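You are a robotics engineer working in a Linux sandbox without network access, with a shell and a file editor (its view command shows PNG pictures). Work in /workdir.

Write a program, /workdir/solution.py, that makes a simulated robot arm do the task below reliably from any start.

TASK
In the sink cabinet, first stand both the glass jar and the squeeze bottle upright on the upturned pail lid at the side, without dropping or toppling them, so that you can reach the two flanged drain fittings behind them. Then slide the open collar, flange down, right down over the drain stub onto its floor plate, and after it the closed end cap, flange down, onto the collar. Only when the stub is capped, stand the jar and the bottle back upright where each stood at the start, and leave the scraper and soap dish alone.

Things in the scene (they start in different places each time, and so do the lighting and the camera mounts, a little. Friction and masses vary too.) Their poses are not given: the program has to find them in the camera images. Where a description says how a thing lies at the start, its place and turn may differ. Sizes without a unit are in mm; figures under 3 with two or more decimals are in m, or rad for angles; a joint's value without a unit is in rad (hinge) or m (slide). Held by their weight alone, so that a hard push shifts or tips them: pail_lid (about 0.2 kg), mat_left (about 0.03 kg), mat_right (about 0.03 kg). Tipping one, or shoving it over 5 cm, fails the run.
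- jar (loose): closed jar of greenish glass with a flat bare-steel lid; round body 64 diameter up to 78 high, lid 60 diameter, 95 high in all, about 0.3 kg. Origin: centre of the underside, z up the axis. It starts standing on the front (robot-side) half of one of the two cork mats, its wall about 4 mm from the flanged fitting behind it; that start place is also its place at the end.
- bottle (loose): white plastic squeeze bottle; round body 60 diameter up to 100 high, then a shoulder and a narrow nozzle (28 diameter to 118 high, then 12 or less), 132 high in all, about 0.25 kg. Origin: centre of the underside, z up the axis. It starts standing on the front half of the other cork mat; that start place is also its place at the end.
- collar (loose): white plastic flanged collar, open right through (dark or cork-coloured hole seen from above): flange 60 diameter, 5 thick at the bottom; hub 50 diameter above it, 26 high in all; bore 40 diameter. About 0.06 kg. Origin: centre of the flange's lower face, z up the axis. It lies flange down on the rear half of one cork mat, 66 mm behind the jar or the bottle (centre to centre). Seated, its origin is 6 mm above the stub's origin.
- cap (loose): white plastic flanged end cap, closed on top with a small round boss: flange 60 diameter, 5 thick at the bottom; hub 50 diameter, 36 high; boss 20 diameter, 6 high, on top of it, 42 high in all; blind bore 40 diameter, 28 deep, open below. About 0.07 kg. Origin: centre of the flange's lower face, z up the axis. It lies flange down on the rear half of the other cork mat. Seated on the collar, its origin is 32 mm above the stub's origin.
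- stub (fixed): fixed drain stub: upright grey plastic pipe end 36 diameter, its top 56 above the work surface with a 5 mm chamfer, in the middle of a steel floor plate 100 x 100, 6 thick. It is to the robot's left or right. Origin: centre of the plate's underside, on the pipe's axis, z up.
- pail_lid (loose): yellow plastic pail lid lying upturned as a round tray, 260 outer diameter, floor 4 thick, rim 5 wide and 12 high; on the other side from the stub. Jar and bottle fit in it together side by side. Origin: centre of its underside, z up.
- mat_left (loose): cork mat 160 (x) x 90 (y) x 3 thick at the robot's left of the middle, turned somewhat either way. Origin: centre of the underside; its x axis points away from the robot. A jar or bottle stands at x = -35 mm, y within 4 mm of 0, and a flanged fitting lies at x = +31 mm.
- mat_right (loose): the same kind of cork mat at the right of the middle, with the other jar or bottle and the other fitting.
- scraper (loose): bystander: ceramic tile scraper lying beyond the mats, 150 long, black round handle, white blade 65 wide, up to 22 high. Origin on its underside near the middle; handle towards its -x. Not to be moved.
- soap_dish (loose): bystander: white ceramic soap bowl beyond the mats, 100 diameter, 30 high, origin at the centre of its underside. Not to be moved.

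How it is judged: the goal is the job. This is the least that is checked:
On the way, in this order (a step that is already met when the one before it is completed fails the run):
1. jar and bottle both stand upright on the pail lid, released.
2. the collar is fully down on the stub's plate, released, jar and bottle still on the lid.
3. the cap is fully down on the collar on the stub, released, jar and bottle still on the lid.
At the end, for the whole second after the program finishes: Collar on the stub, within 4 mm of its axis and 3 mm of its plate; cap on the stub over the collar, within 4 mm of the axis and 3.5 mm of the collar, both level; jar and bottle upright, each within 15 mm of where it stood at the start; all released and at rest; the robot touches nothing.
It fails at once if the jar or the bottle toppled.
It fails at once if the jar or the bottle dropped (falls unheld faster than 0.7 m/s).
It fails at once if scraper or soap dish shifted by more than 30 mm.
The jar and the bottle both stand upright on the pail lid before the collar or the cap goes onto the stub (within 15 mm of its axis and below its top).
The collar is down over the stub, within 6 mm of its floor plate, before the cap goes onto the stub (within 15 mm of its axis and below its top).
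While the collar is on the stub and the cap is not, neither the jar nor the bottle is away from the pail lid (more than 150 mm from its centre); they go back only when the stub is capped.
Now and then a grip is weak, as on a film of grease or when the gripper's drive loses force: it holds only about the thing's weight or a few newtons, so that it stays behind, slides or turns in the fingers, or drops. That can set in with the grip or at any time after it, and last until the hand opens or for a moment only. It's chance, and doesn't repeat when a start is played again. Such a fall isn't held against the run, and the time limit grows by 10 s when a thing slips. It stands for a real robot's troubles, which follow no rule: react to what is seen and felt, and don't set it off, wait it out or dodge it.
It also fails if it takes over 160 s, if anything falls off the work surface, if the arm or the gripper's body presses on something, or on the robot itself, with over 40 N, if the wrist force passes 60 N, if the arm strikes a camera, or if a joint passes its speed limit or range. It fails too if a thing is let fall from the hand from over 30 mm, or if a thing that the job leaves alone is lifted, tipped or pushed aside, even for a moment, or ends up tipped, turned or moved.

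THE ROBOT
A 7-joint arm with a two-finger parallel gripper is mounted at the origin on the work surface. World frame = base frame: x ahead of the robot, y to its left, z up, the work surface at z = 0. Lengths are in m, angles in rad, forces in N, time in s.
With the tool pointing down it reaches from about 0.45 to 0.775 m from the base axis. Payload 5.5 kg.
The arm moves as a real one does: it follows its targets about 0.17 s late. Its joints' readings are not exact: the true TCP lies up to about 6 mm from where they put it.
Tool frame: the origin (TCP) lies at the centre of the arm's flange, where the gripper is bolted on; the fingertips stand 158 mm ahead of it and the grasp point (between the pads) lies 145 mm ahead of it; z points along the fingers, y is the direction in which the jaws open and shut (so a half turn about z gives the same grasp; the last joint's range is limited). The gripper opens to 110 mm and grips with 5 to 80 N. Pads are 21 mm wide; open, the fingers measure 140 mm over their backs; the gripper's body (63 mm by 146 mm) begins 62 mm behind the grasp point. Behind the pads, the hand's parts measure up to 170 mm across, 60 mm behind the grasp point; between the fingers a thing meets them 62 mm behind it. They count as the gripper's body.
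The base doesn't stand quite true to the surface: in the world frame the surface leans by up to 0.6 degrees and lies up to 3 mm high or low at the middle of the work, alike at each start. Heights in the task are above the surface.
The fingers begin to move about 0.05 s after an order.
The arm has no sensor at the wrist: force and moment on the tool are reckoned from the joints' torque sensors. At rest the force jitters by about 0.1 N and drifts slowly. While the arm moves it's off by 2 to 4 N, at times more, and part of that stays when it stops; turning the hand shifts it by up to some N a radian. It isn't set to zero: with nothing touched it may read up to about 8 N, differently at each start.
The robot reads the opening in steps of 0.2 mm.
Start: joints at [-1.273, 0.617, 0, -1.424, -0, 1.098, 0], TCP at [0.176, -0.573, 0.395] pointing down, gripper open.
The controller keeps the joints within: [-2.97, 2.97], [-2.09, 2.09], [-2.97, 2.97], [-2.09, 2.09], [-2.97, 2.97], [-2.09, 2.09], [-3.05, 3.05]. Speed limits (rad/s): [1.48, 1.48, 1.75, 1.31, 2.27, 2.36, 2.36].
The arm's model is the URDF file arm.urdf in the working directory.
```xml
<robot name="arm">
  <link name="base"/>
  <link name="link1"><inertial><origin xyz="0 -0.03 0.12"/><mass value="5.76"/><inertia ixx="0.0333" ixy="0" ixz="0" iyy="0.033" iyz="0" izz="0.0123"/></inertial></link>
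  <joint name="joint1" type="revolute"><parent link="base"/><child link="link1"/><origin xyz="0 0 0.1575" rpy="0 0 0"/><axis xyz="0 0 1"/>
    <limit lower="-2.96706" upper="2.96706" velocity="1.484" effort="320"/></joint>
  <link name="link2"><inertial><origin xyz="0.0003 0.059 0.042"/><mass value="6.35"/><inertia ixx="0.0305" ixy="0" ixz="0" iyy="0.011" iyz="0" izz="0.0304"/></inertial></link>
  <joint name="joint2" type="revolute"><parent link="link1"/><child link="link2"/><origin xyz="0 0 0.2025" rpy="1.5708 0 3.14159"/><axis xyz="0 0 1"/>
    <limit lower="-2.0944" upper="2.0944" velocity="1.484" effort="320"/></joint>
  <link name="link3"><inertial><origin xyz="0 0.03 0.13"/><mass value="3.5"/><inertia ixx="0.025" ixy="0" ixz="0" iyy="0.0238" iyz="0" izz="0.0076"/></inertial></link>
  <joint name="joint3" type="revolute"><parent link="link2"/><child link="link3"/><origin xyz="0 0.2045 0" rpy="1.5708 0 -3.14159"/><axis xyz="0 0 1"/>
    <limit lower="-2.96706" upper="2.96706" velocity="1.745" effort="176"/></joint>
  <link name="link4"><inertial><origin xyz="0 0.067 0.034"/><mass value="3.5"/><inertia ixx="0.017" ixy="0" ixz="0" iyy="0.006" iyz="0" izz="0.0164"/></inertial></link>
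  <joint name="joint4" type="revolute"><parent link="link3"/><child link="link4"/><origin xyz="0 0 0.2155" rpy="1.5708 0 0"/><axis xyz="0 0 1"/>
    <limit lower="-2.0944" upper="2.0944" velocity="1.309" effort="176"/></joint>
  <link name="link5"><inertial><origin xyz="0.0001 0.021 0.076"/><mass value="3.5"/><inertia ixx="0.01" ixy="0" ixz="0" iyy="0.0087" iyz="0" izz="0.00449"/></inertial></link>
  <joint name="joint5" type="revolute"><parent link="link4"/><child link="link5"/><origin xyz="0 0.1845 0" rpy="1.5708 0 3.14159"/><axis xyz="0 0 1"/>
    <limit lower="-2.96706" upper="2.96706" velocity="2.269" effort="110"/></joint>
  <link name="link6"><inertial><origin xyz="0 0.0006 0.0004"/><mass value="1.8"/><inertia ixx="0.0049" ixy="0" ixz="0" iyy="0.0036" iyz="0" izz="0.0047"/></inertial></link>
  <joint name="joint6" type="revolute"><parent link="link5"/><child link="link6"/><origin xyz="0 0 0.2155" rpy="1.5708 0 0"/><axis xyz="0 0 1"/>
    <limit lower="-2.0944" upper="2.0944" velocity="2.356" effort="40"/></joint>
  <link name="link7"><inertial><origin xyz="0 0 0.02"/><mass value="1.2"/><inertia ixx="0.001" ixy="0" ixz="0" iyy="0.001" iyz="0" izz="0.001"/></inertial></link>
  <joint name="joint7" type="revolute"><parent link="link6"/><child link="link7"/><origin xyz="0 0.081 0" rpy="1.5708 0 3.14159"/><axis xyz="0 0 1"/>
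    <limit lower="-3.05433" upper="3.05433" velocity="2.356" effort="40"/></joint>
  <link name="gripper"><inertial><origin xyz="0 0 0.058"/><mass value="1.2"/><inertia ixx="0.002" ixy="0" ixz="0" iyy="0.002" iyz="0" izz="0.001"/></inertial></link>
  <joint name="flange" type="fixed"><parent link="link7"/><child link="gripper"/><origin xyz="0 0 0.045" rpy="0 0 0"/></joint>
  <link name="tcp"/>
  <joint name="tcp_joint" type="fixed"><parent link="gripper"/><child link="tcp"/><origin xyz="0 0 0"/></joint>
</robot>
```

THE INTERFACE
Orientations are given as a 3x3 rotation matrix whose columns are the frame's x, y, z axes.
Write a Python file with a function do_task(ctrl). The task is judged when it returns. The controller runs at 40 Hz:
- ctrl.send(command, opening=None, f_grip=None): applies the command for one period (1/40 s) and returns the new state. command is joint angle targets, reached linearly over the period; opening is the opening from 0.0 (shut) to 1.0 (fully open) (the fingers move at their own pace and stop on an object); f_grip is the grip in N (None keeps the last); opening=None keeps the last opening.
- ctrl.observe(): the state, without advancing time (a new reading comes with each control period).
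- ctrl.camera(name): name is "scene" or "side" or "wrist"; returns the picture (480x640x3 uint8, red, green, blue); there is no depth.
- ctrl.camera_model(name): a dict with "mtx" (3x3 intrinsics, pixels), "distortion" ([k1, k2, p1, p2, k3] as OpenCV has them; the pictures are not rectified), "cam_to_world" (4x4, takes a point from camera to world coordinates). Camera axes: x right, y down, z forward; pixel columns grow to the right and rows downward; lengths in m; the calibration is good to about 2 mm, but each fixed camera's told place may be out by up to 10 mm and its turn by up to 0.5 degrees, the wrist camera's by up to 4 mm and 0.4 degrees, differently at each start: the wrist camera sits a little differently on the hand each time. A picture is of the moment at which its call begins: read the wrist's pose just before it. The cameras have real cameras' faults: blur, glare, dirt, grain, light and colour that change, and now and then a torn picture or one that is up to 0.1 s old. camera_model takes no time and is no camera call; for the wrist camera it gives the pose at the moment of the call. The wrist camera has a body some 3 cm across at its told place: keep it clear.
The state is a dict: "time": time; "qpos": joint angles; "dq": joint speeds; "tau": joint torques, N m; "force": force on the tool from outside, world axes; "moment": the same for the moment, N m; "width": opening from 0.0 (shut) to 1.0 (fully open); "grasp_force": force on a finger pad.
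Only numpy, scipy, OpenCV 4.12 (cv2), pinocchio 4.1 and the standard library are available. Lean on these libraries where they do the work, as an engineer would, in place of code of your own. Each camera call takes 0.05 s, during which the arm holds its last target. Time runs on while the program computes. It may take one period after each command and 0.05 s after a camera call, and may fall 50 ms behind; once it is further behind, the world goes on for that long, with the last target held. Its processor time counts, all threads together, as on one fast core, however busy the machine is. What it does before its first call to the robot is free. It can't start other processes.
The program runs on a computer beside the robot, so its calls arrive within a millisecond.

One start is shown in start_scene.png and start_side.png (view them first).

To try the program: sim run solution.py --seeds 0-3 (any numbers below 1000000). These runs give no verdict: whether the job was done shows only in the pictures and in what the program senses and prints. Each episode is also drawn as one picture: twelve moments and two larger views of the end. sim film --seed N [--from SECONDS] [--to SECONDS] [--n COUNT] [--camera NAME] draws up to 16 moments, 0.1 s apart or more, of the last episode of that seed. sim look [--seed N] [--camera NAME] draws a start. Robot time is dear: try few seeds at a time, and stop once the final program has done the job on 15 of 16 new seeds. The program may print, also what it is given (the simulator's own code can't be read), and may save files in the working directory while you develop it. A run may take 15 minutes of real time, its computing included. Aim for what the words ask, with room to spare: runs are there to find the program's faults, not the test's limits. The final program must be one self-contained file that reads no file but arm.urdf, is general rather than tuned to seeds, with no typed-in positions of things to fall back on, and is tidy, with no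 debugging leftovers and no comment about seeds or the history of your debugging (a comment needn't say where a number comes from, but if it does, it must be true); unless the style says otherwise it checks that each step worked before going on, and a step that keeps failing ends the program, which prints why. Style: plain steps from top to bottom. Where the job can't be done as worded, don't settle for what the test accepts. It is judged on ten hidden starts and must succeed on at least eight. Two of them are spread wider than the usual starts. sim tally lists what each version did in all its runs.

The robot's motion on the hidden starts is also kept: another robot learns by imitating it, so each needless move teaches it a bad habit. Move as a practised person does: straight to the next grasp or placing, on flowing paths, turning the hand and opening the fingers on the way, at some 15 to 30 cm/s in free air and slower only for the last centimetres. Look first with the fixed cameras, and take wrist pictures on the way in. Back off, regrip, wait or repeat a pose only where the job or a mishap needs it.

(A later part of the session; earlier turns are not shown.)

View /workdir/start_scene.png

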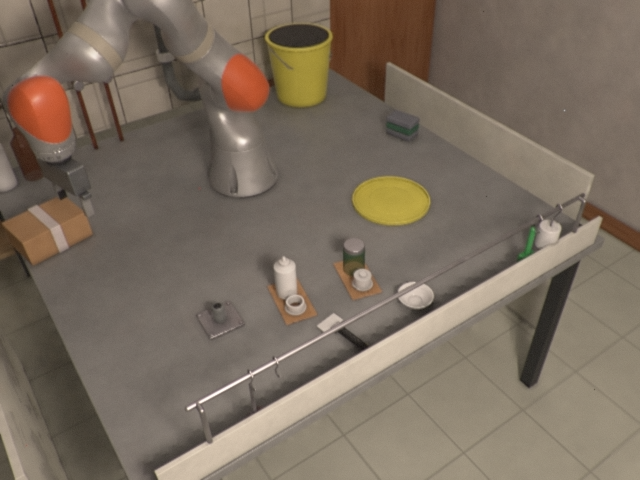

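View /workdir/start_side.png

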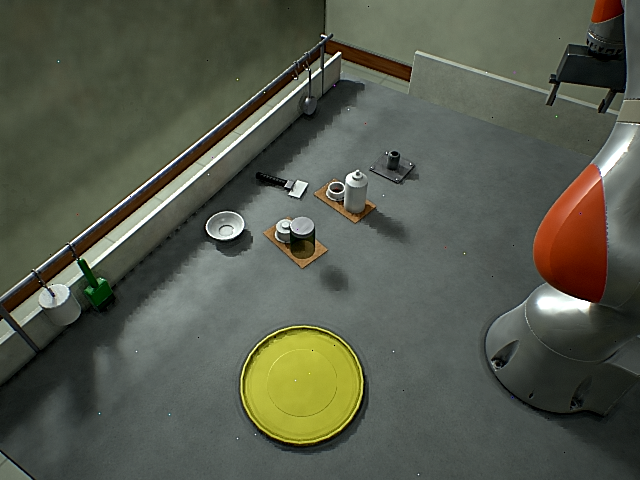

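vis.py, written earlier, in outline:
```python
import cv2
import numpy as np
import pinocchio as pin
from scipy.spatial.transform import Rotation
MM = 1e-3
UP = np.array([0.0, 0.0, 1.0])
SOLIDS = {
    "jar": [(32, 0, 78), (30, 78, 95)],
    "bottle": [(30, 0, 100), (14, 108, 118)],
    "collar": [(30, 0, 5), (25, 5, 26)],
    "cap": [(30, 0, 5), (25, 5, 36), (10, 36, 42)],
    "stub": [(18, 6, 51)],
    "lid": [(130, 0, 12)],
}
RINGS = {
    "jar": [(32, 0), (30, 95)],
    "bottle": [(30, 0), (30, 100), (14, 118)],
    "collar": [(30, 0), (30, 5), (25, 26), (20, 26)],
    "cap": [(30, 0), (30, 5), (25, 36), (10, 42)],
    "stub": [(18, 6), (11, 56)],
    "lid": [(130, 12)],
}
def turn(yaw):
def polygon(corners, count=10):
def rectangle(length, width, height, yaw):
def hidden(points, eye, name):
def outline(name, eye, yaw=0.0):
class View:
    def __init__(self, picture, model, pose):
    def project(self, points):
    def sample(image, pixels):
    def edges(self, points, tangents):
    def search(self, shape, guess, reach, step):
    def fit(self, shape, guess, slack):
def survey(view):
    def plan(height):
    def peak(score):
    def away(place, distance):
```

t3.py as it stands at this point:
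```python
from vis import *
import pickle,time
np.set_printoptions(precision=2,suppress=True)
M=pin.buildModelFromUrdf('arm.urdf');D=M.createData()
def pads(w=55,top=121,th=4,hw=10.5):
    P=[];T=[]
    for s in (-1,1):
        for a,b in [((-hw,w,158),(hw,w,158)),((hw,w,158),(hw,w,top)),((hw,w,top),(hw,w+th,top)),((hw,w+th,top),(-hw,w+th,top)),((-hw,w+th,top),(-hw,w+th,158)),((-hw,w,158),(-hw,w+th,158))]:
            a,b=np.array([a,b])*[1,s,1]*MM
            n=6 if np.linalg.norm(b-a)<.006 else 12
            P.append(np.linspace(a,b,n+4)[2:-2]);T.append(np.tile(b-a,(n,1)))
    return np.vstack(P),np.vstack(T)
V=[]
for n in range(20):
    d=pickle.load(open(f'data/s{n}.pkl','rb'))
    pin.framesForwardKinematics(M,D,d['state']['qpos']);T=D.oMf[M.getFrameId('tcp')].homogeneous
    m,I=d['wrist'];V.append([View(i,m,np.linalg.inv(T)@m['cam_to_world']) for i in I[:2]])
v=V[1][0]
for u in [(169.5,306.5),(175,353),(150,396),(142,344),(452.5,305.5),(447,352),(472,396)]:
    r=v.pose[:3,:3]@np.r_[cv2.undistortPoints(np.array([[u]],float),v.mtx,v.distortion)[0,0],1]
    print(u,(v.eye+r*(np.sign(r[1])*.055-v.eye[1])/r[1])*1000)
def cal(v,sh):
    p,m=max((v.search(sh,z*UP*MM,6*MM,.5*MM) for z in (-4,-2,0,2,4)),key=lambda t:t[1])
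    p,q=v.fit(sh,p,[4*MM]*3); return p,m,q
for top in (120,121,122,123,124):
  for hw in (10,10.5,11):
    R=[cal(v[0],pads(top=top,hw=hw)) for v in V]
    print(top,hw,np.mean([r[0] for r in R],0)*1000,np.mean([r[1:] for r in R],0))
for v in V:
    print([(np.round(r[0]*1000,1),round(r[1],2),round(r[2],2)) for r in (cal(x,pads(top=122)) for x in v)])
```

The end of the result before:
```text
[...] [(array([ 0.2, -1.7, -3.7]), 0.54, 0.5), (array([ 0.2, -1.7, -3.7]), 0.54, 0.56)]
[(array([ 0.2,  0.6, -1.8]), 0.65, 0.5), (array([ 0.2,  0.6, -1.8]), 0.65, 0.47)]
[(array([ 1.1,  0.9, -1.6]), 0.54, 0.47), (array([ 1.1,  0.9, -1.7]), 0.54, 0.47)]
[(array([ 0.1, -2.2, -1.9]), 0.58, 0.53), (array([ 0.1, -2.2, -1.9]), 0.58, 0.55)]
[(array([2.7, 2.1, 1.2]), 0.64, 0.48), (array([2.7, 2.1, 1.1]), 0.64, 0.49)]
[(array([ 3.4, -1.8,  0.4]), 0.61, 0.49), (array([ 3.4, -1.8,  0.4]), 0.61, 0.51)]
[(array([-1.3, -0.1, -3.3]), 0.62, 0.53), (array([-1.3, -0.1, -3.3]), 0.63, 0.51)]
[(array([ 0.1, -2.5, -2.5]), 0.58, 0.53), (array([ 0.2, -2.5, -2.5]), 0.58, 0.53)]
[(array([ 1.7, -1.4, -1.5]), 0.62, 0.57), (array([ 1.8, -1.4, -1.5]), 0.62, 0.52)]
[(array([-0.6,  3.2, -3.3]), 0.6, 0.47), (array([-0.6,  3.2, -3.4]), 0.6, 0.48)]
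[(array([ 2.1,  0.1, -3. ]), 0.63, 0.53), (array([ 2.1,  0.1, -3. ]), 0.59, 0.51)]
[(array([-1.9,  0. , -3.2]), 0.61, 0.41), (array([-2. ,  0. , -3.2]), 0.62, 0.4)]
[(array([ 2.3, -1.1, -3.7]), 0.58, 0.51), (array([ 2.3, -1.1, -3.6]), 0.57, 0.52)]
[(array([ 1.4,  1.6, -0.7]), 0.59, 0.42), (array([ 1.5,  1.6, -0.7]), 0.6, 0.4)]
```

```bash
cd /workdir; sed -i 's/for top in (120,121,122,123,124)/for top in (131,132,133)/; s/pads(top=122)/pads(top=132)/; s/for hw in (10,10.5,11):/for hw,th in ((10.5,3),(10.5,3.5),(10.5,4),(10,3),(11,3)):/; s/pads(top=top,hw=hw)/pads(top=top,hw=hw,th=th)/; s/print(top,hw,/print(top,hw,th,/; s/top=121,th=4/top=132,th=3/' t3.py; python t3.py | tail -35
```

```text
131 10.5 3 [ 0.92 -0.29 -0.75] [0.94 0.93]
131 10.5 3.5 [ 1.57 -0.33  0.27] [0.92 0.63]
131 10.5 4 [ 2.25 -0.33  1.29] [0.85 0.59]
131 10 3 [ 0.74 -0.28 -0.91] [0.92 0.96]
131 11 3 [ 1.55 -0.31 -0.8 ] [0.88 0.68]
132 10.5 3 [ 0.84 -0.27 -1.58] [0.95 0.98]
132 10.5 3.5 [ 1.32 -0.3  -0.81] [0.91 0.88]
132 10.5 4 [ 2.04 -0.34  0.2 ] [0.87 0.54]
132 10 3 [ 0.72 -0.28 -1.63] [0.92 0.9 ]
132 11 3 [ 1.27 -0.29 -1.56] [0.92 0.71]
133 10.5 3 [ 0.78 -0.27 -2.34] [0.93 0.93]
133 10.5 3.5 [ 1.28 -0.29 -1.64] [0.91 0.77]
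133 10.5 4 [ 2.04 -0.33 -0.86] [0.85 0.69]
133 10 3 [ 0.78 -0.28 -2.51] [0.87 0.81]
133 11 3 [ 0.86 -0.26 -2.17] [0.92 0.71]
[(array([ 2.4, -1.7, -2. ]), 0.96, 0.93), (array([ 2.4, -1.7, -2. ]), 0.96, 0.94)]
[(array([ 1.7,  2.2, -1.5]), 0.97, 0.99), (array([ 1.7,  2.2, -1.5]), 0.96, 0.99)]
[(array([ 3.4, -1.1, -0.4]), 0.93, 0.92), (array([ 3.4, -1.1, -0.4]), 0.93, 0.91)]
[(array([-0. , -0.6, -2.4]), 0.96, 1.0), (array([-0. , -0.6, -2.4]), 0.96, 1.0)]
[(array([-0.4, -0.5,  2.4]), 0.98, 1.0), (array([-0.4, -0.5,  2.4]), 0.98, 1.0)]
[(array([-2.4, -1.5,  1. ]), 0.95, 1.0), (array([-2.4, -1.5,  1. ]), 0.95, 1.0)]
[(array([ 0.3, -1.7, -3.6]), 0.93, 0.99), (array([ 0.3, -1.8, -3.5]), 0.93, 1.0)]
[(array([ 0.3,  0.6, -1.6]), 0.96, 1.0), (array([ 0.3,  0.6, -1.7]), 0.96, 0.99)]
[(array([ 1.2,  0.8, -1.6]), 0.89, 0.99), (array([ 1.2,  0.8, -1.6]), 0.89, 1.0)]
[(array([ 0.1, -2.1, -1.9]), 0.93, 1.0), (array([ 0.1, -2.1, -1.9]), 0.93, 1.0)]
[(array([2.6, 2.1, 1.1]), 0.95, 1.0), (array([2.6, 2.1, 1.1]), 0.95, 1.0)]
[(array([ 3.5, -1.7,  0.4]), 0.97, 0.95), (array([ 3.5, -1.7,  0.4]), 0.97, 0.95)]
[(array([-1.2, -0.2, -3.3]), 0.97, 1.0), (array([-1.2, -0.2, -3.3]), 0.97, 1.0)]
[(array([ 0.3, -2.6, -2.5]), 0.97, 1.0), (array([ 0.3, -2.6, -2.5]), 0.97, 1.0)]
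[(array([ 1.8, -1.4, -1.6]), 0.97, 1.0), (array([ 1.9, -1.4, -1.6]), 0.97, 1.0)]
[(array([-0.5,  3.1, -3.3]), 0.97, 1.0), (array([-0.5,  3.2, -3.3]), 0.97, 1.0)]
[(array([ 2.2,  0.1, -3. ]), 0.95, 1.0), (array([ 2.2,  0.1, -3.1]), 0.95, 1.0)]
[(array([-2.2,  0.1, -3.2]), 0.95, 0.91), (array([-2.2,  0.1, -3.2]), 0.95, 0.94)]
[(array([ 2.4, -1.1, -3.7]), 0.95, 1.0), (array([ 2.4, -1.1, -3.7]), 0.95, 1.0)]
[(array([ 1.4,  1.6, -0.8]), 0.91, 0.91), (array([ 1.4,  1.6, -0.8]), 0.91, 0.9)]
```

```bash
cd /workdir; cat > task.py <<'E'


def pad_outline(opening):
    """Points and tangents of the finger pads' edges in the tool frame; a pad measures 21 x 26 x 3 mm."""
    face, back = opening / MM / 2, opening / MM / 2 + 3
    corners = np.array([(-10.5, face, 158), (10.5, face, 158), (10.5, face, 132),
                        (10.5, back, 132), (-10.5, back, 132), (-10.5, back, 158)]) * MM
    return tuple(np.vstack(part) for part in zip(polygon(corners), polygon(corners * [1, -1, 1])))


PERIOD, LAG = 0.025, 0.17
STROKE = 0.110
GRASP_POINT = 0.145
GRIP = 25.0
TOOL_DOWN = np.diag([-1.0, 1.0, -1.0])
HEIGHT = {"jar": 0.095, "bottle": 0.132, "collar": 0.026, "cap": 0.042, "stub": 0.056, "lid": 0.012}
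RADIUS = {"jar": 0.032, "bottle": 0.030, "collar": 0.030, "cap": 0.030, "stub": 0.018, "lid": 0.130}
GRIP_WIDTH = {"jar": 0.064, "bottle": 0.060, "collar": 0.050, "cap": 0.050}
GRIP_HEIGHT = {"jar": 0.060, "bottle": 0.083, "collar": 0.023, "cap": 0.026}


def polar(point):
    return np.array([np.arctan2(point[1], point[0]), np.hypot(point[0], point[1]), point[2]])


def cartesian(coords):
    return np.stack([coords[..., 1] * np.cos(coords[..., 0]), coords[..., 1] * np.sin(coords[..., 0]), coords[..., 2]], -1)


class Arm:
    def __init__(self, ctrl):
        self.model = pin.buildModelFromUrdf("arm.urdf")
        self.data, self.tcp = self.model.createData(), self.model.getFrameId("tcp")
        self.ctrl, self.state = ctrl, ctrl.observe()
        self.joints = np.array(self.state["qpos"])
        self.target = polar(self.point())
        self.plan = np.zeros((0, 3))
        self.opening = STROKE

    def tool(self, joints=None):
        pin.framesForwardKinematics(self.model, self.data, np.array(self.state["qpos"] if joints is None else joints))
        return self.data.oMf[self.tcp].homogeneous

    def point(self):
        return (self.tool() @ [0, 0, GRASP_POINT, 1])[:3]

    def goal(self):
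        return cartesian(self.target + self.plan.sum(0))

    def width(self):
        return self.state["width"] * STROKE

    def stroke(self, change, speed, ramp=0.4, delay=0.0):
        length = np.linalg.norm(change * [self.target[1], 1, 1])
        profile = np.convolve(np.ones(int(length / speed / PERIOD) + 1), np.hanning(round(ramp / PERIOD) + 2)[1:-1])
        profile = np.r_[np.zeros(max(round(delay / PERIOD), 0)), profile / profile.sum()]
        self.plan = np.pad(self.plan, ((0, max(len(profile) - len(self.plan), 0)), (0, 0)))
        self.plan[:len(profile)] += np.outer(profile, change)
        return len(profile) * PERIOD

    def aim(self, point, speed, ramp=0.4, delay=0.0, axes=(1, 1, 1)):
        return self.stroke((polar(point) - polar(self.goal())) * axes, speed, ramp, delay)

    def halt(self, point):
        self.plan = np.zeros((0, 3))
        self.aim(point, 0.1, 0.05)

    def step(self):
        self.target, self.plan = self.target + self.plan[:1].sum(0), self.plan[1:]
        wanted = pin.SE3(turn(self.target[0]) @ TOOL_DOWN, cartesian(self.target) + GRASP_POINT * UP)
        used = [0, 1, 3, 5, 6]
        for _ in range(2):
            error = pin.log6(pin.SE3(self.tool(self.joints)).actInv(wanted)).vector
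            jacobian = pin.computeFrameJacobian(self.model, self.data, self.joints, self.tcp)[:, used]
            self.joints[used] += np.linalg.solve(jacobian.T @ jacobian + 1e-5 * np.eye(5), jacobian.T @ error)
        self.joints = np.clip(self.joints, self.model.lowerPositionLimit + 0.015, self.model.upperPositionLimit - 0.015)
        self.state = self.ctrl.send(self.joints.copy(), self.opening / STROKE, GRIP)

    def run(self, seconds):
        for _ in range(round(seconds / PERIOD)):
            self.step()

    def remaining(self):
        return len(self.plan) * PERIOD


class Job:
    def __init__(self, ctrl):
        self.ctrl, self.arm = ctrl, Arm(ctrl)
        model = ctrl.camera_model("scene")
        picture = np.median([ctrl.camera("scene") for _ in range(3)], axis=0)
        self.places, self.plate_yaw, m = survey(View(picture, model, model["cam_to_world"]))
        model = ctrl.camera_model("wrist")
        self.mount = np.linalg.inv(self.arm.tool()) @ model["cam_to_world"]
        view, pads = View(ctrl.camera("wrist"), model, self.mount.copy()), pad_outline(self.arm.width())
        rough = max((view.search(pads, z * MM * UP, 6 * MM, 0.5 * MM) for z in (-4, -2, 0, 2, 4)), key=lambda f: f[1])[0]
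        self.mount[:3, 3] -= view.fit(pads, rough, [4 * MM] * 3)[0]
        self.wrist = model
        self.held = None
        dbg("init", self.mount, dict(self.places), self.plate_yaw)

    def picture(self):
        self.arm.state = self.ctrl.observe()
        tool = self.arm.tool()
        view = View(self.ctrl.camera("wrist"), self.wrist, tool @ self.mount)
        half = self.arm.width() / 2
        blocks = [((-0.0115, 0.0115), (side * half, side * (half + 0.015)), (0.09, 0.159)) for side in (-1, 1)]
        blocks.append(((-0.032, 0.0), (-0.06, 0.06), (0.075, 0.084)))
        for block in blocks:
            corners = np.array(np.meshgrid(*block)).reshape(3, -1).T @ tool[:3, :3].T + tool[:3, 3]
            cv2.fillConvexPoly(view.clear, cv2.convexHull(np.int32(view.project(corners))), 0)
        view.point = self.arm.point()
        return view

    def locate(self, view, name, guess, reach):
        shape = outline(name, view.eye - guess, self.plate_yaw)
        rough, match = view.search(shape, guess, reach, 1.5 * MM)
        place, share = view.fit(outline(name, view.eye - rough, self.plate_yaw), rough, [5 * MM, 5 * MM, 4 * MM])
        dbg("loc", name, guess, place, match, share, view.point)
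        return place if match > 0.3 else None

    def clearance(self, goal, name):
        path = cartesian(np.linspace(polar(self.arm.goal()), polar(goal), 40))
        parts = [(0.075, 0.013), (0.095, -0.06)]
        if self.held:
            parts = [(0.055, 0.013), (0.095, -0.06), (RADIUS[self.held], GRIP_HEIGHT[self.held])]
        height = 0.0
        for other, place in self.places.items():
            distance = np.hypot(*(path - place).T[:2]).min() - RADIUS[other]
            for radius, depth in parts:
                if other != self.held and distance < radius + 0.015:
                    height = max(height, place[2] + HEIGHT[other] + depth + 0.018)
        return height

    def fly(self, goal):
        arm = self.arm
        height = max(self.clearance(goal, None), goal[2])
        rise = height - arm.goal()[2]
        delay = 0.55 * arm.stroke(rise * UP, 0.22) if rise > 0 else 0.0
        arm.aim(goal, 0.28, 0.55, delay, (1, 1, 0))
        if rise < 0:
            arm.stroke(rise * UP, -rise / max(arm.remaining() - 0.5, 0.1))
        return delay

    def pick(self, name):
        arm = self.arm
        self.fly(self.places[name] + (HEIGHT[name] + 0.035) * UP)
        arm.run(0.5)
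        arm.opening = STROKE if GRIP_WIDTH[name] > 0.055 else 0.095
        arm.run(arm.remaining() - 0.1)
        for i in range(3):
            place = self.locate(self.picture(), name, self.places[name], 0.03 if i == 0 else 0.012)
            if place is not None:
                self.places[name] = place
            arm.aim(self.places[name] + GRIP_HEIGHT[name] * UP, 0.12)
            arm.run(0.15)
        arm.run(arm.remaining() + 0.05)
        arm.opening = 0.0
        for _ in range(80):
            arm.step()
            if arm.state["grasp_force"] > 0.7 * GRIP:
                break
        self.held = name
        self.hang = (self.places[name] - arm.point())

    def in_hand(self):
        view = self.picture()
        return self.locate(view, self.held, view.point - GRIP_HEIGHT[self.held] * UP, 0.006)

    def touch_down(self, spot):
        arm = self.arm
        arm.run(arm.remaining() - 0.3)
        arm.aim(spot - 0.006 * UP, 0.02, 0.2)
        arm.run(0.3)
        base = arm.state["force"][2]
        while arm.remaining() > 0 and arm.state["force"][2] - base < 6:
            arm.step()
        dbg("touch", arm.point() - spot, arm.state["force"][2] - base)
        arm.halt(arm.point())
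        arm.opening = GRIP_WIDTH[self.held] + 0.03
        self.places[self.held] = arm.point() - GRIP_HEIGHT[self.held] * UP
        arm.run(0.3)
        self.held = None

    def stand(self, name, spot):
        arm = self.arm
        grip = spot + GRIP_HEIGHT[name] * UP
        arm.run(self.fly(grip + 0.03 * UP) + 0.1)
        self.in_hand()
        arm.run(arm.remaining() - 0.25)
        self.in_hand()
        arm.aim(grip + 0.008 * UP, 0.15)
        self.touch_down(grip)

    def seat(self, name, height):
        arm = self.arm
        above = (HEIGHT["stub"] + GRIP_HEIGHT[name]) * UP
        short = polar(self.places["stub"] + above + 0.04 * UP)
        short[0] -= np.sign(short[0] - arm.target[0]) * 0.05 / short[1]
        arm.run(self.fly(cartesian(short)) + 0.1)
        self.in_hand()
        arm.run(arm.remaining() - 0.1)
        for i in range(3):
            place = self.locate(self.picture(), "stub", self.places["stub"], 0.03 if i == 0 else 0.012)
            if place is not None and name == "collar":
                self.places["stub"] = place
            arm.aim(self.places["stub"] + above + 0.012 * UP, 0.1)
            arm.run(0.1)
        arm.run(arm.remaining() - 0.1)
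        self.in_hand()
        grip = self.places["stub"] + (height + GRIP_HEIGHT[name]) * UP
        arm.aim(grip + 0.008 * UP, 0.05)
        self.touch_down(grip)
        self.locate(self.picture(), name, self.places[name], 0.006)


def do_task(ctrl):
    job = Job(ctrl)
    lid = job.places["lid"]
    near, far = sorted(("jar", "bottle"), key=lambda name: abs(polar(job.places[name])[0] - polar(lid)[0]))
    outward = np.sign(lid[1]) * turn(polar(lid)[0])[:, 1]
    homes = {}
    for name, side in ((near, 1), (far, -1)):
        job.pick(name)
        homes[name] = job.places[name]
        job.stand(name, lid + side * 0.065 * outward + 0.004 * UP)
    for name, height in (("collar", 0.006), ("cap", 0.032)):
        job.pick(name)
        job.seat(name, height)
    for name in (far, near):
        job.pick(name)
        job.stand(name, homes[name])
    job.arm.stroke(0.09 * UP, 0.2)
    job.arm.run(job.arm.remaining() + LAG)
E
cat > hook.py <<'E'


import pickle, os, time as _time
LOG = {"steps": [], "pics": [], "dbg": []}
_C = [None]
def dbg(*a):
    LOG["dbg"].append((_C[0].observe()["time"], len(LOG["pics"]) - 1) + a)
class _Tap:
    def __init__(s, c): s.c = c
    def observe(s): return s.c.observe()
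    def camera_model(s, n): return s.c.camera_model(n)
    def send(s, q, opening=None, f_grip=None):
        st = s.c.send(q, opening, f_grip); LOG["steps"].append((np.array(q), opening, st)); return st
    def camera(s, n):
        st, m = s.c.observe(), s.c.camera_model(n); im = s.c.camera(n); LOG["pics"].append((n, st, m, im)); return im
_do = do_task
def do_task(ctrl):
    _C[0] = ctrl
    try: _do(_Tap(ctrl))
    finally:
        LOG["end"] = [(ctrl.camera_model(n), ctrl.camera(n)) for n in ("scene", "side")]
        pickle.dump(LOG, open("logs/last.pkl", "wb"))
E
mkdir -p logs; cat vis.py task.py hook.py > dev.py; time sim run dev.py --seeds 1-1; cp logs/last.pkl logs/a1.pkl; ls pics
```

```text
seed 1: ran (56.89 s, 0.32 s of it while the program computed)
  peaks (forces smoothed over 0.04 s; joint_speed as a share of its limit): {'wrist_N': 41.39, 'joint_speed': 0.39}
seed 1 drawn, picture: /workdir/pics/film_21_1.png
1 run
film_21_1.png
look_1.png
look_2.png
m_scene.png
m_side.png
m_wrist.png
top.png
z.png

real	2m5.428s
user	0m0.039s
sys	0m0.020s
```

View /workdir/pics/film_21_1.png

```bash
cd /workdir; python -c "import matplotlib" ; cat > an.py <<'E'
import sys,pickle
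from vis import *
exec(open('task.py').read())
np.set_printoptions(precision=1,suppress=True,linewidth=200)
L=pickle.load(open(sys.argv[1],'rb'))
M=pin.buildModelFromUrdf('arm.urdf');D=M.createData()
def fk(q):
    pin.framesForwardKinematics(M,D,np.array(q));return D.oMf[M.getFrameId('tcp')].homogeneous
def gp(q): return (fk(q)@[0,0,.145,1])[:3]
ims=[]
for e in L['dbg']:
    if e[2]=='init': mount=e[3];yaw=e[5];print({k:v*1000 for k,v in e[4].items()})
    elif e[2]=='loc':
        _,st,m,im=L['pics'][e[1]]
        sp=np.linalg.norm(gp(st['qpos']+st['dq']*.01)-gp(st['qpos']))*100
        print('%.2f #%d'%(e[0],e[1]),e[3],e[5]*1000,'d',(e[5]-e[4])*1000,'m %.2f s %.2f'%e[6:8],'rel',(e[5]-e[8])@turn(polar(e[8])[0])*1000,'v %.3f'%sp)
        v=View(im,m,fk(st['qpos'])@mount); o=im[:,:,::-1].copy()
        for u in v.project(outline(e[3],v.eye-e[5],yaw)[0]+e[5]): cv2.circle(o,tuple(np.int32(u+.5)),1,(0,0,255),-1)
        o=o[120:450,130:510].copy();cv2.putText(o,f'{e[1]} {e[3]}',(5,20),0,.6,(0,255,255),2);ims.append(o)
    else: print('%.2f'%e[0],*[x*1000 if isinstance(x,np.ndarray) else x for x in e[2:]])
for k in range(0,len(ims),20):
    p=ims[k:k+20];p+=[0*p[0]]*(-len(p)%5)
    cv2.imwrite(f'pics/w{k//20}.png',np.vstack([np.hstack(p[i:i+5]) for i in range(0,len(p),5)]))
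S=L['steps'];t=np.array([s[2]['time'] for s in S]);P=np.array([gp(s[2]['qpos']) for s in S]);C=np.array([gp(s[0]) for s in S])
F=np.array([s[2]['force'] for s in S]);V=np.array([np.linalg.norm(gp(s[2]['qpos']+s[2]['dq']*.01)-gp(s[2]['qpos']))*100 for s in S])
rows=[('z',[P[:,2],C[:,2]],0,.25),('speed',[V],0,.4),('F',list((F-F[0]).T),-15,30),('width,grip/400',[np.array([s[2]['width']*.11 for s in S]),np.array([s[2]['grasp_force']/400 for s in S])],0,.12)]
W=2000;out=[]
for n,ys,lo,hi in rows:
    o=np.full((250,W,3),255,np.uint8)
    for s in range(0,int(t[-1])+1,2): x=int(s/t[-1]*W);cv2.line(o,(x,0),(x,250),(220,220,220));cv2.putText(o,str(s),(x,245),0,.4,(0,0,0))
    for y,c in zip(ys,[(0,0,255),(0,160,0),(255,0,0)]): cv2.polylines(o,[np.int32(np.c_[t/t[-1]*W,250-(y-lo)/(hi-lo)*250])],False,c)
    cv2.putText(o,f'{n} {lo}..{hi}',(5,15),0,.5,(0,0,0));cv2.line(o,(0,249),(W,249),(0,0,0));out.append(o)
cv2.imwrite('pics/plot.png',np.vstack(out))
for a in sys.argv[2:]:
    a,b=map(float,a.split('-'));print()
    for i in np.where((t>a)&(t<b))[0]: print('%.3f'%t[i],C[i]*1000,P[i]*1000,F[i],'%.1f %.1f'%(S[i][2]['width']*110,S[i][2]['grasp_force']),S[i][1])
E
python an.py logs/a1.pkl
```

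View /workdir/pics/plot.png

View /workdir/pics/w0.png

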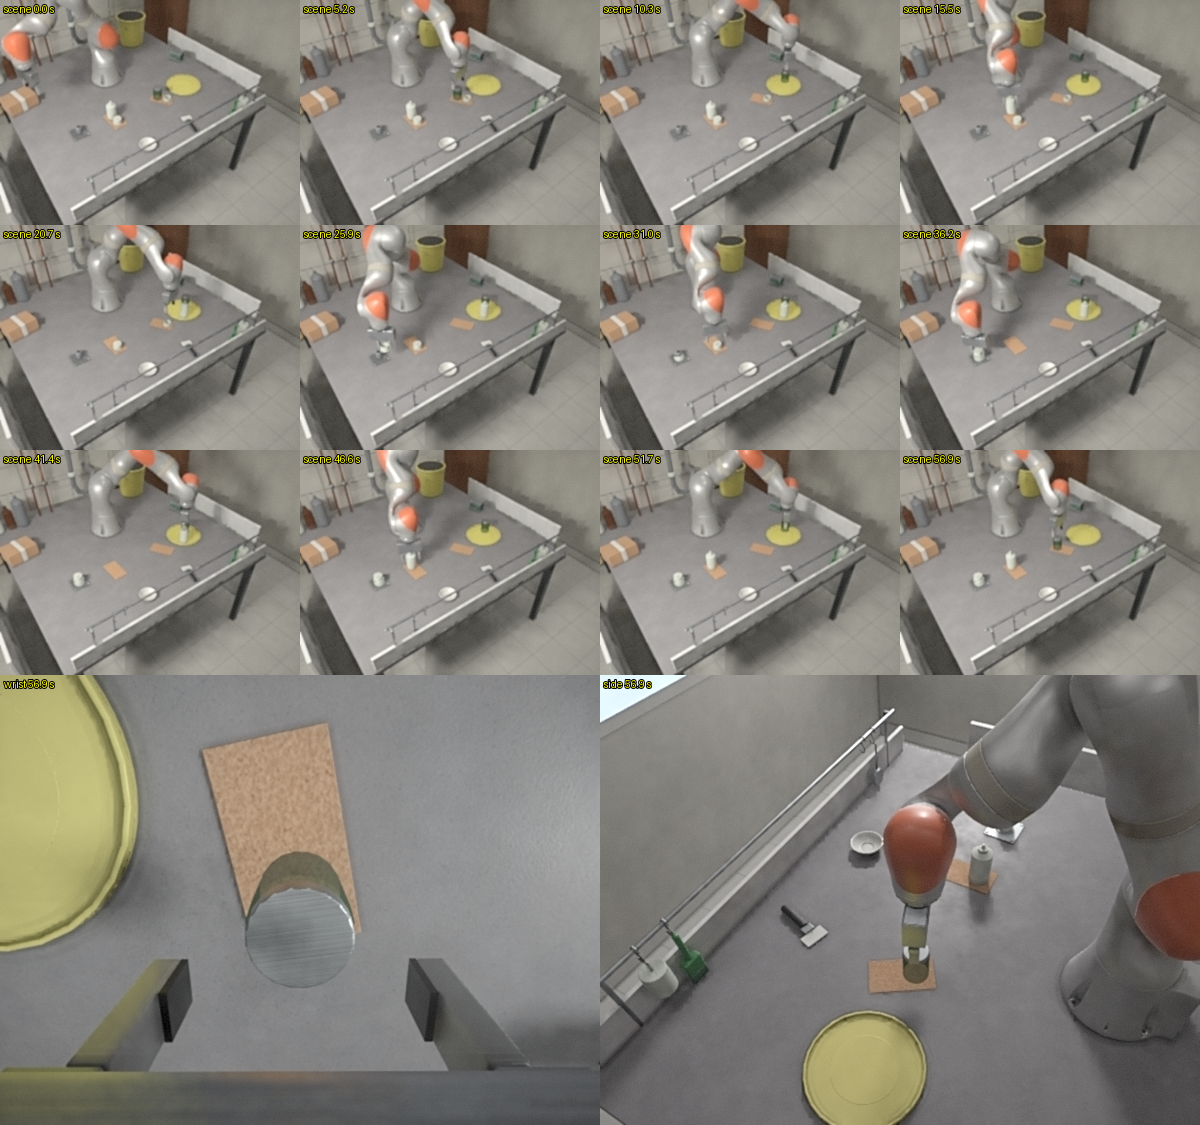

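```text
{'lid': array([436., 421.,   0.]), 'jar': array([445.8, 164. ,   3. ]), 'bottle': array([ 430., -203.,    3.]), 'collar': array([503., 209.,   3.]), 'cap': array([ 496., -201.,    3.]), 'stub': array([ 439., -440.,    0.])}
4.52 #4 jar [431.8 166.6  -2.8] d [-14.    2.6  -5.8] m 0.63 s 0.92 rel [ -14.7   19.4 -169.5] v 0.107
4.72 #5 jar [431.8 166.6  -3.6] d [ 0.  -0.1 -0.8] m 0.84 s 0.84 rel [ -12.6    9.  -169.6] v 0.020
4.92 #6 jar [431.8 166.6  -3.6] d [-0.  0. -0.] m 0.87 s 0.92 rel [ -12.     7.3 -166.3] v 0.042
6.69 #7 jar [432.7 167.   22.3] d [0.9 0.3 3. ] m 0.88 s 0.81 rel [  1.   0. -57.] v 0.145
7.92 #8 jar [411.3 418.7  49. ] d [0.5 0.3 2.1] m 0.88 s 0.91 rel [  0.6  -0.1 -57.9] v 0.284
9.14 touch [-0.1 -0.1 -4.5] 1.055923406622854
13.34 #9 bottle [ 417.5 -196.9   -3.2] d [-12.5   6.1  -6.2] m 0.52 s 0.88 rel [ -16.6  -11.6 -173.2] v 0.104
13.54 #10 bottle [ 417.1 -196.5   -4.5] d [-0.4  0.4 -1.3] m 0.78 s 0.95 rel [ -14.8   -1.3 -174.4] v 0.019
13.74 #11 bottle [ 417.1 -196.4   -4.6] d [-0.1  0.1 -0.2] m 0.79 s 0.94 rel [ -14.1    0.2 -171.4] v 0.042
15.39 #12 bottle [ 417.7 -196.6   25.3] d [ 0.6 -0.1  1.4] m 0.79 s 0.86 rel [  0.6   0.2 -81.6] v 0.171
17.52 #13 bottle [503.5 322.3  65.3] d [0.5 0.5 2.3] m 0.72 s 0.76 rel [  0.7   0.1 -80.7] v 0.305
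18.82 touch [-0.1 -0.  -4.4] 0.211630171829146
20.64 #14 collar [492.3 209.2  -3.1] d [-10.7   0.2  -6.1] m 0.85 s 0.92 rel [ -15.6   -8.1 -165.8] v 0.117
20.84 #15 collar [491.7 209.2  -5. ] d [-0.6 -0.1 -1.8] m 0.92 s 0.93 rel [ -11.2    2.8 -167.5] v 0.021
21.04 #16 collar [491.5 209.2  -5.5] d [-0.2  0.  -0.6] m 0.93 s 0.91 rel [ -10.5    4.3 -164.8] v 0.043
23.22 #17 collar [492.5 209.4  44.5] d [0.8 0.1 1.1] m 0.62 s 0.61 rel [  0.7  -0.2 -21.9] v 0.202
25.74 #18 stub [ 427.4 -433.9   -3.7] d [-11.6   6.1  -3.7] m 0.70 s 0.75 rel [ -14.3  -70.4 -122.7] v 0.154
25.89 #19 stub [ 427.  -433.8   -3.9] d [-0.4  0.1 -0.2] m 0.69 s 0.70 rel [ -14.9  -57.2 -122.9] v 0.045
26.04 #20 stub [ 426.8 -433.9   -4.2] d [-0.2 -0.  -0.3] m 0.65 s 0.66 rel [ -15.1  -53.7 -123. ] v 0.017
26.82 #21 collar [ 434.7 -431.4   69.2] d [ 1.3 -1.5  0.9] m 0.64 s 0.68 rel [  2.   -0.2 -22.1] v 0.070
28.77 touch [-0.   0.1 -2.5] 27.057073396465636
29.12 #22 collar [ 427.8 -435.    -0.6] d [ 1.  -1.2  0.1] m 0.69 s 0.69 rel [  1.5  -0.1 -22.6] v 0.003
30.89 #23 cap [ 485.  -195.3   -2.6] d [-11.    5.7  -5.6] m 0.57 s 0.81 rel [-17.   13.8 -85.4] v 0.117
31.09 #24 cap [ 484.4 -195.2   -3.9] d [-0.5  0.1 -1.2] m 0.83 s 0.87 rel [-13.6   2.8 -86.6] v 0.021
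31.29 #25 cap [ 484.4 -195.2   -3.9] d [-0.  0. -0.] m 0.85 s 0.87 rel [-12.4   1.2 -83.5] v 0.042
32.77 #26 cap [ 484.5 -195.6   40. ] d [-0.1 -0.4  0.2] m 0.77 s 0.75 rel [  0.   -0.4 -25.8] v 0.197
33.84 #27 stub [ 425.8 -434.    -6.5] d [-1.  -0.1 -2.2] m 0.66 s 0.71 rel [   2.7  -66.7 -124.2] v 0.147
33.99 #28 stub [ 426.1 -433.7   -5.9] d [-0.7  0.2 -1.7] m 0.66 s 0.67 rel [  -1.3  -54.1 -123.7] v 0.043
34.14 #29 stub [ 426.2 -433.7   -5.6] d [-0.6  0.1 -1.4] m 0.68 s 0.66 rel [  -2.2  -50.6 -123.1] v 0.017
34.84 #30 cap [ 432.5 -428.5   68.8] d [ 0.  -0.3  0.5] m 0.71 s 0.64 rel [  0.2  -0.2 -25.5] v 0.071
36.32 touch [-0.   0.  -3.1] 18.354176015387573
36.67 #31 cap [ 426.9 -434.2   25.3] d [ 0.1 -0.3  0.6] m 0.71 s 0.68 rel [  0.3  -0.1 -25.2] v 0.003
40.82 #32 bottle [480.8 375.3  -2.5] d [-0.3  1.1 -2.1] m 0.62 s 0.74 rel [   0.2   16.8 -169.1] v 0.133
41.02 #33 bottle [480.7 375.4  -3. ] d [-0.   0.  -0.5] m 0.67 s 0.74 rel [   0.4    3.3 -169.5] v 0.023
41.22 #34 bottle [480.7 375.3  -3. ] d [ 0. -0.  0.] m 0.65 s 0.74 rel [   0.3    1.3 -166.3] v 0.042
42.74 #35 bottle [481.2 375.4  13.2] d [0.5 0.2 1.3] m 0.73 s 0.86 rel [  0.5  -0.2 -81.7] v 0.107
45.44 #36 bottle [ 439.1 -170.2   30.2] d [ 0.3 -0.3  0.3] m 0.81 s 0.93 rel [  0.4  -0.1 -82.7] v 0.187
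46.32 touch [-0.  -0.   1.2] 42.416412324835264
49.74 #37 jar [389.9 468.   -4.5] d [-0.9  0.3 -4. ] m 0.86 s 0.87 rel [   3.    20.9 -164.1] v 0.172
49.94 #38 jar [390.4 468.1  -4.6] d [ 0.5  0.1 -0.1] m 0.90 s 0.80 rel [   0.6    3.4 -164. ] v 0.031
50.14 #39 jar [390.6 468.   -4.4] d [ 0.2 -0.   0.1] m 0.91 s 0.81 rel [   0.1    0.7 -160.7] v 0.041
51.82 #40 jar [391.  468.4  12.9] d [0.5 0.5 3.2] m 0.90 s 0.93 rel [  0.7  -0.1 -56.8] v 0.109
53.27 #41 jar [437.8 202.7  32.2] d [0.6 0.1 2.3] m 0.88 s 0.95 rel [  0.6  -0.1 -57.7] v 0.199
54.19 touch [-0.1 -0.  -0.5] 11.576940831409274
Traceback (most recent call last):
  File "<string>", line 1, in <module>
    import matplotlib
ModuleNotFoundError: No module named 'matplotlib'
```

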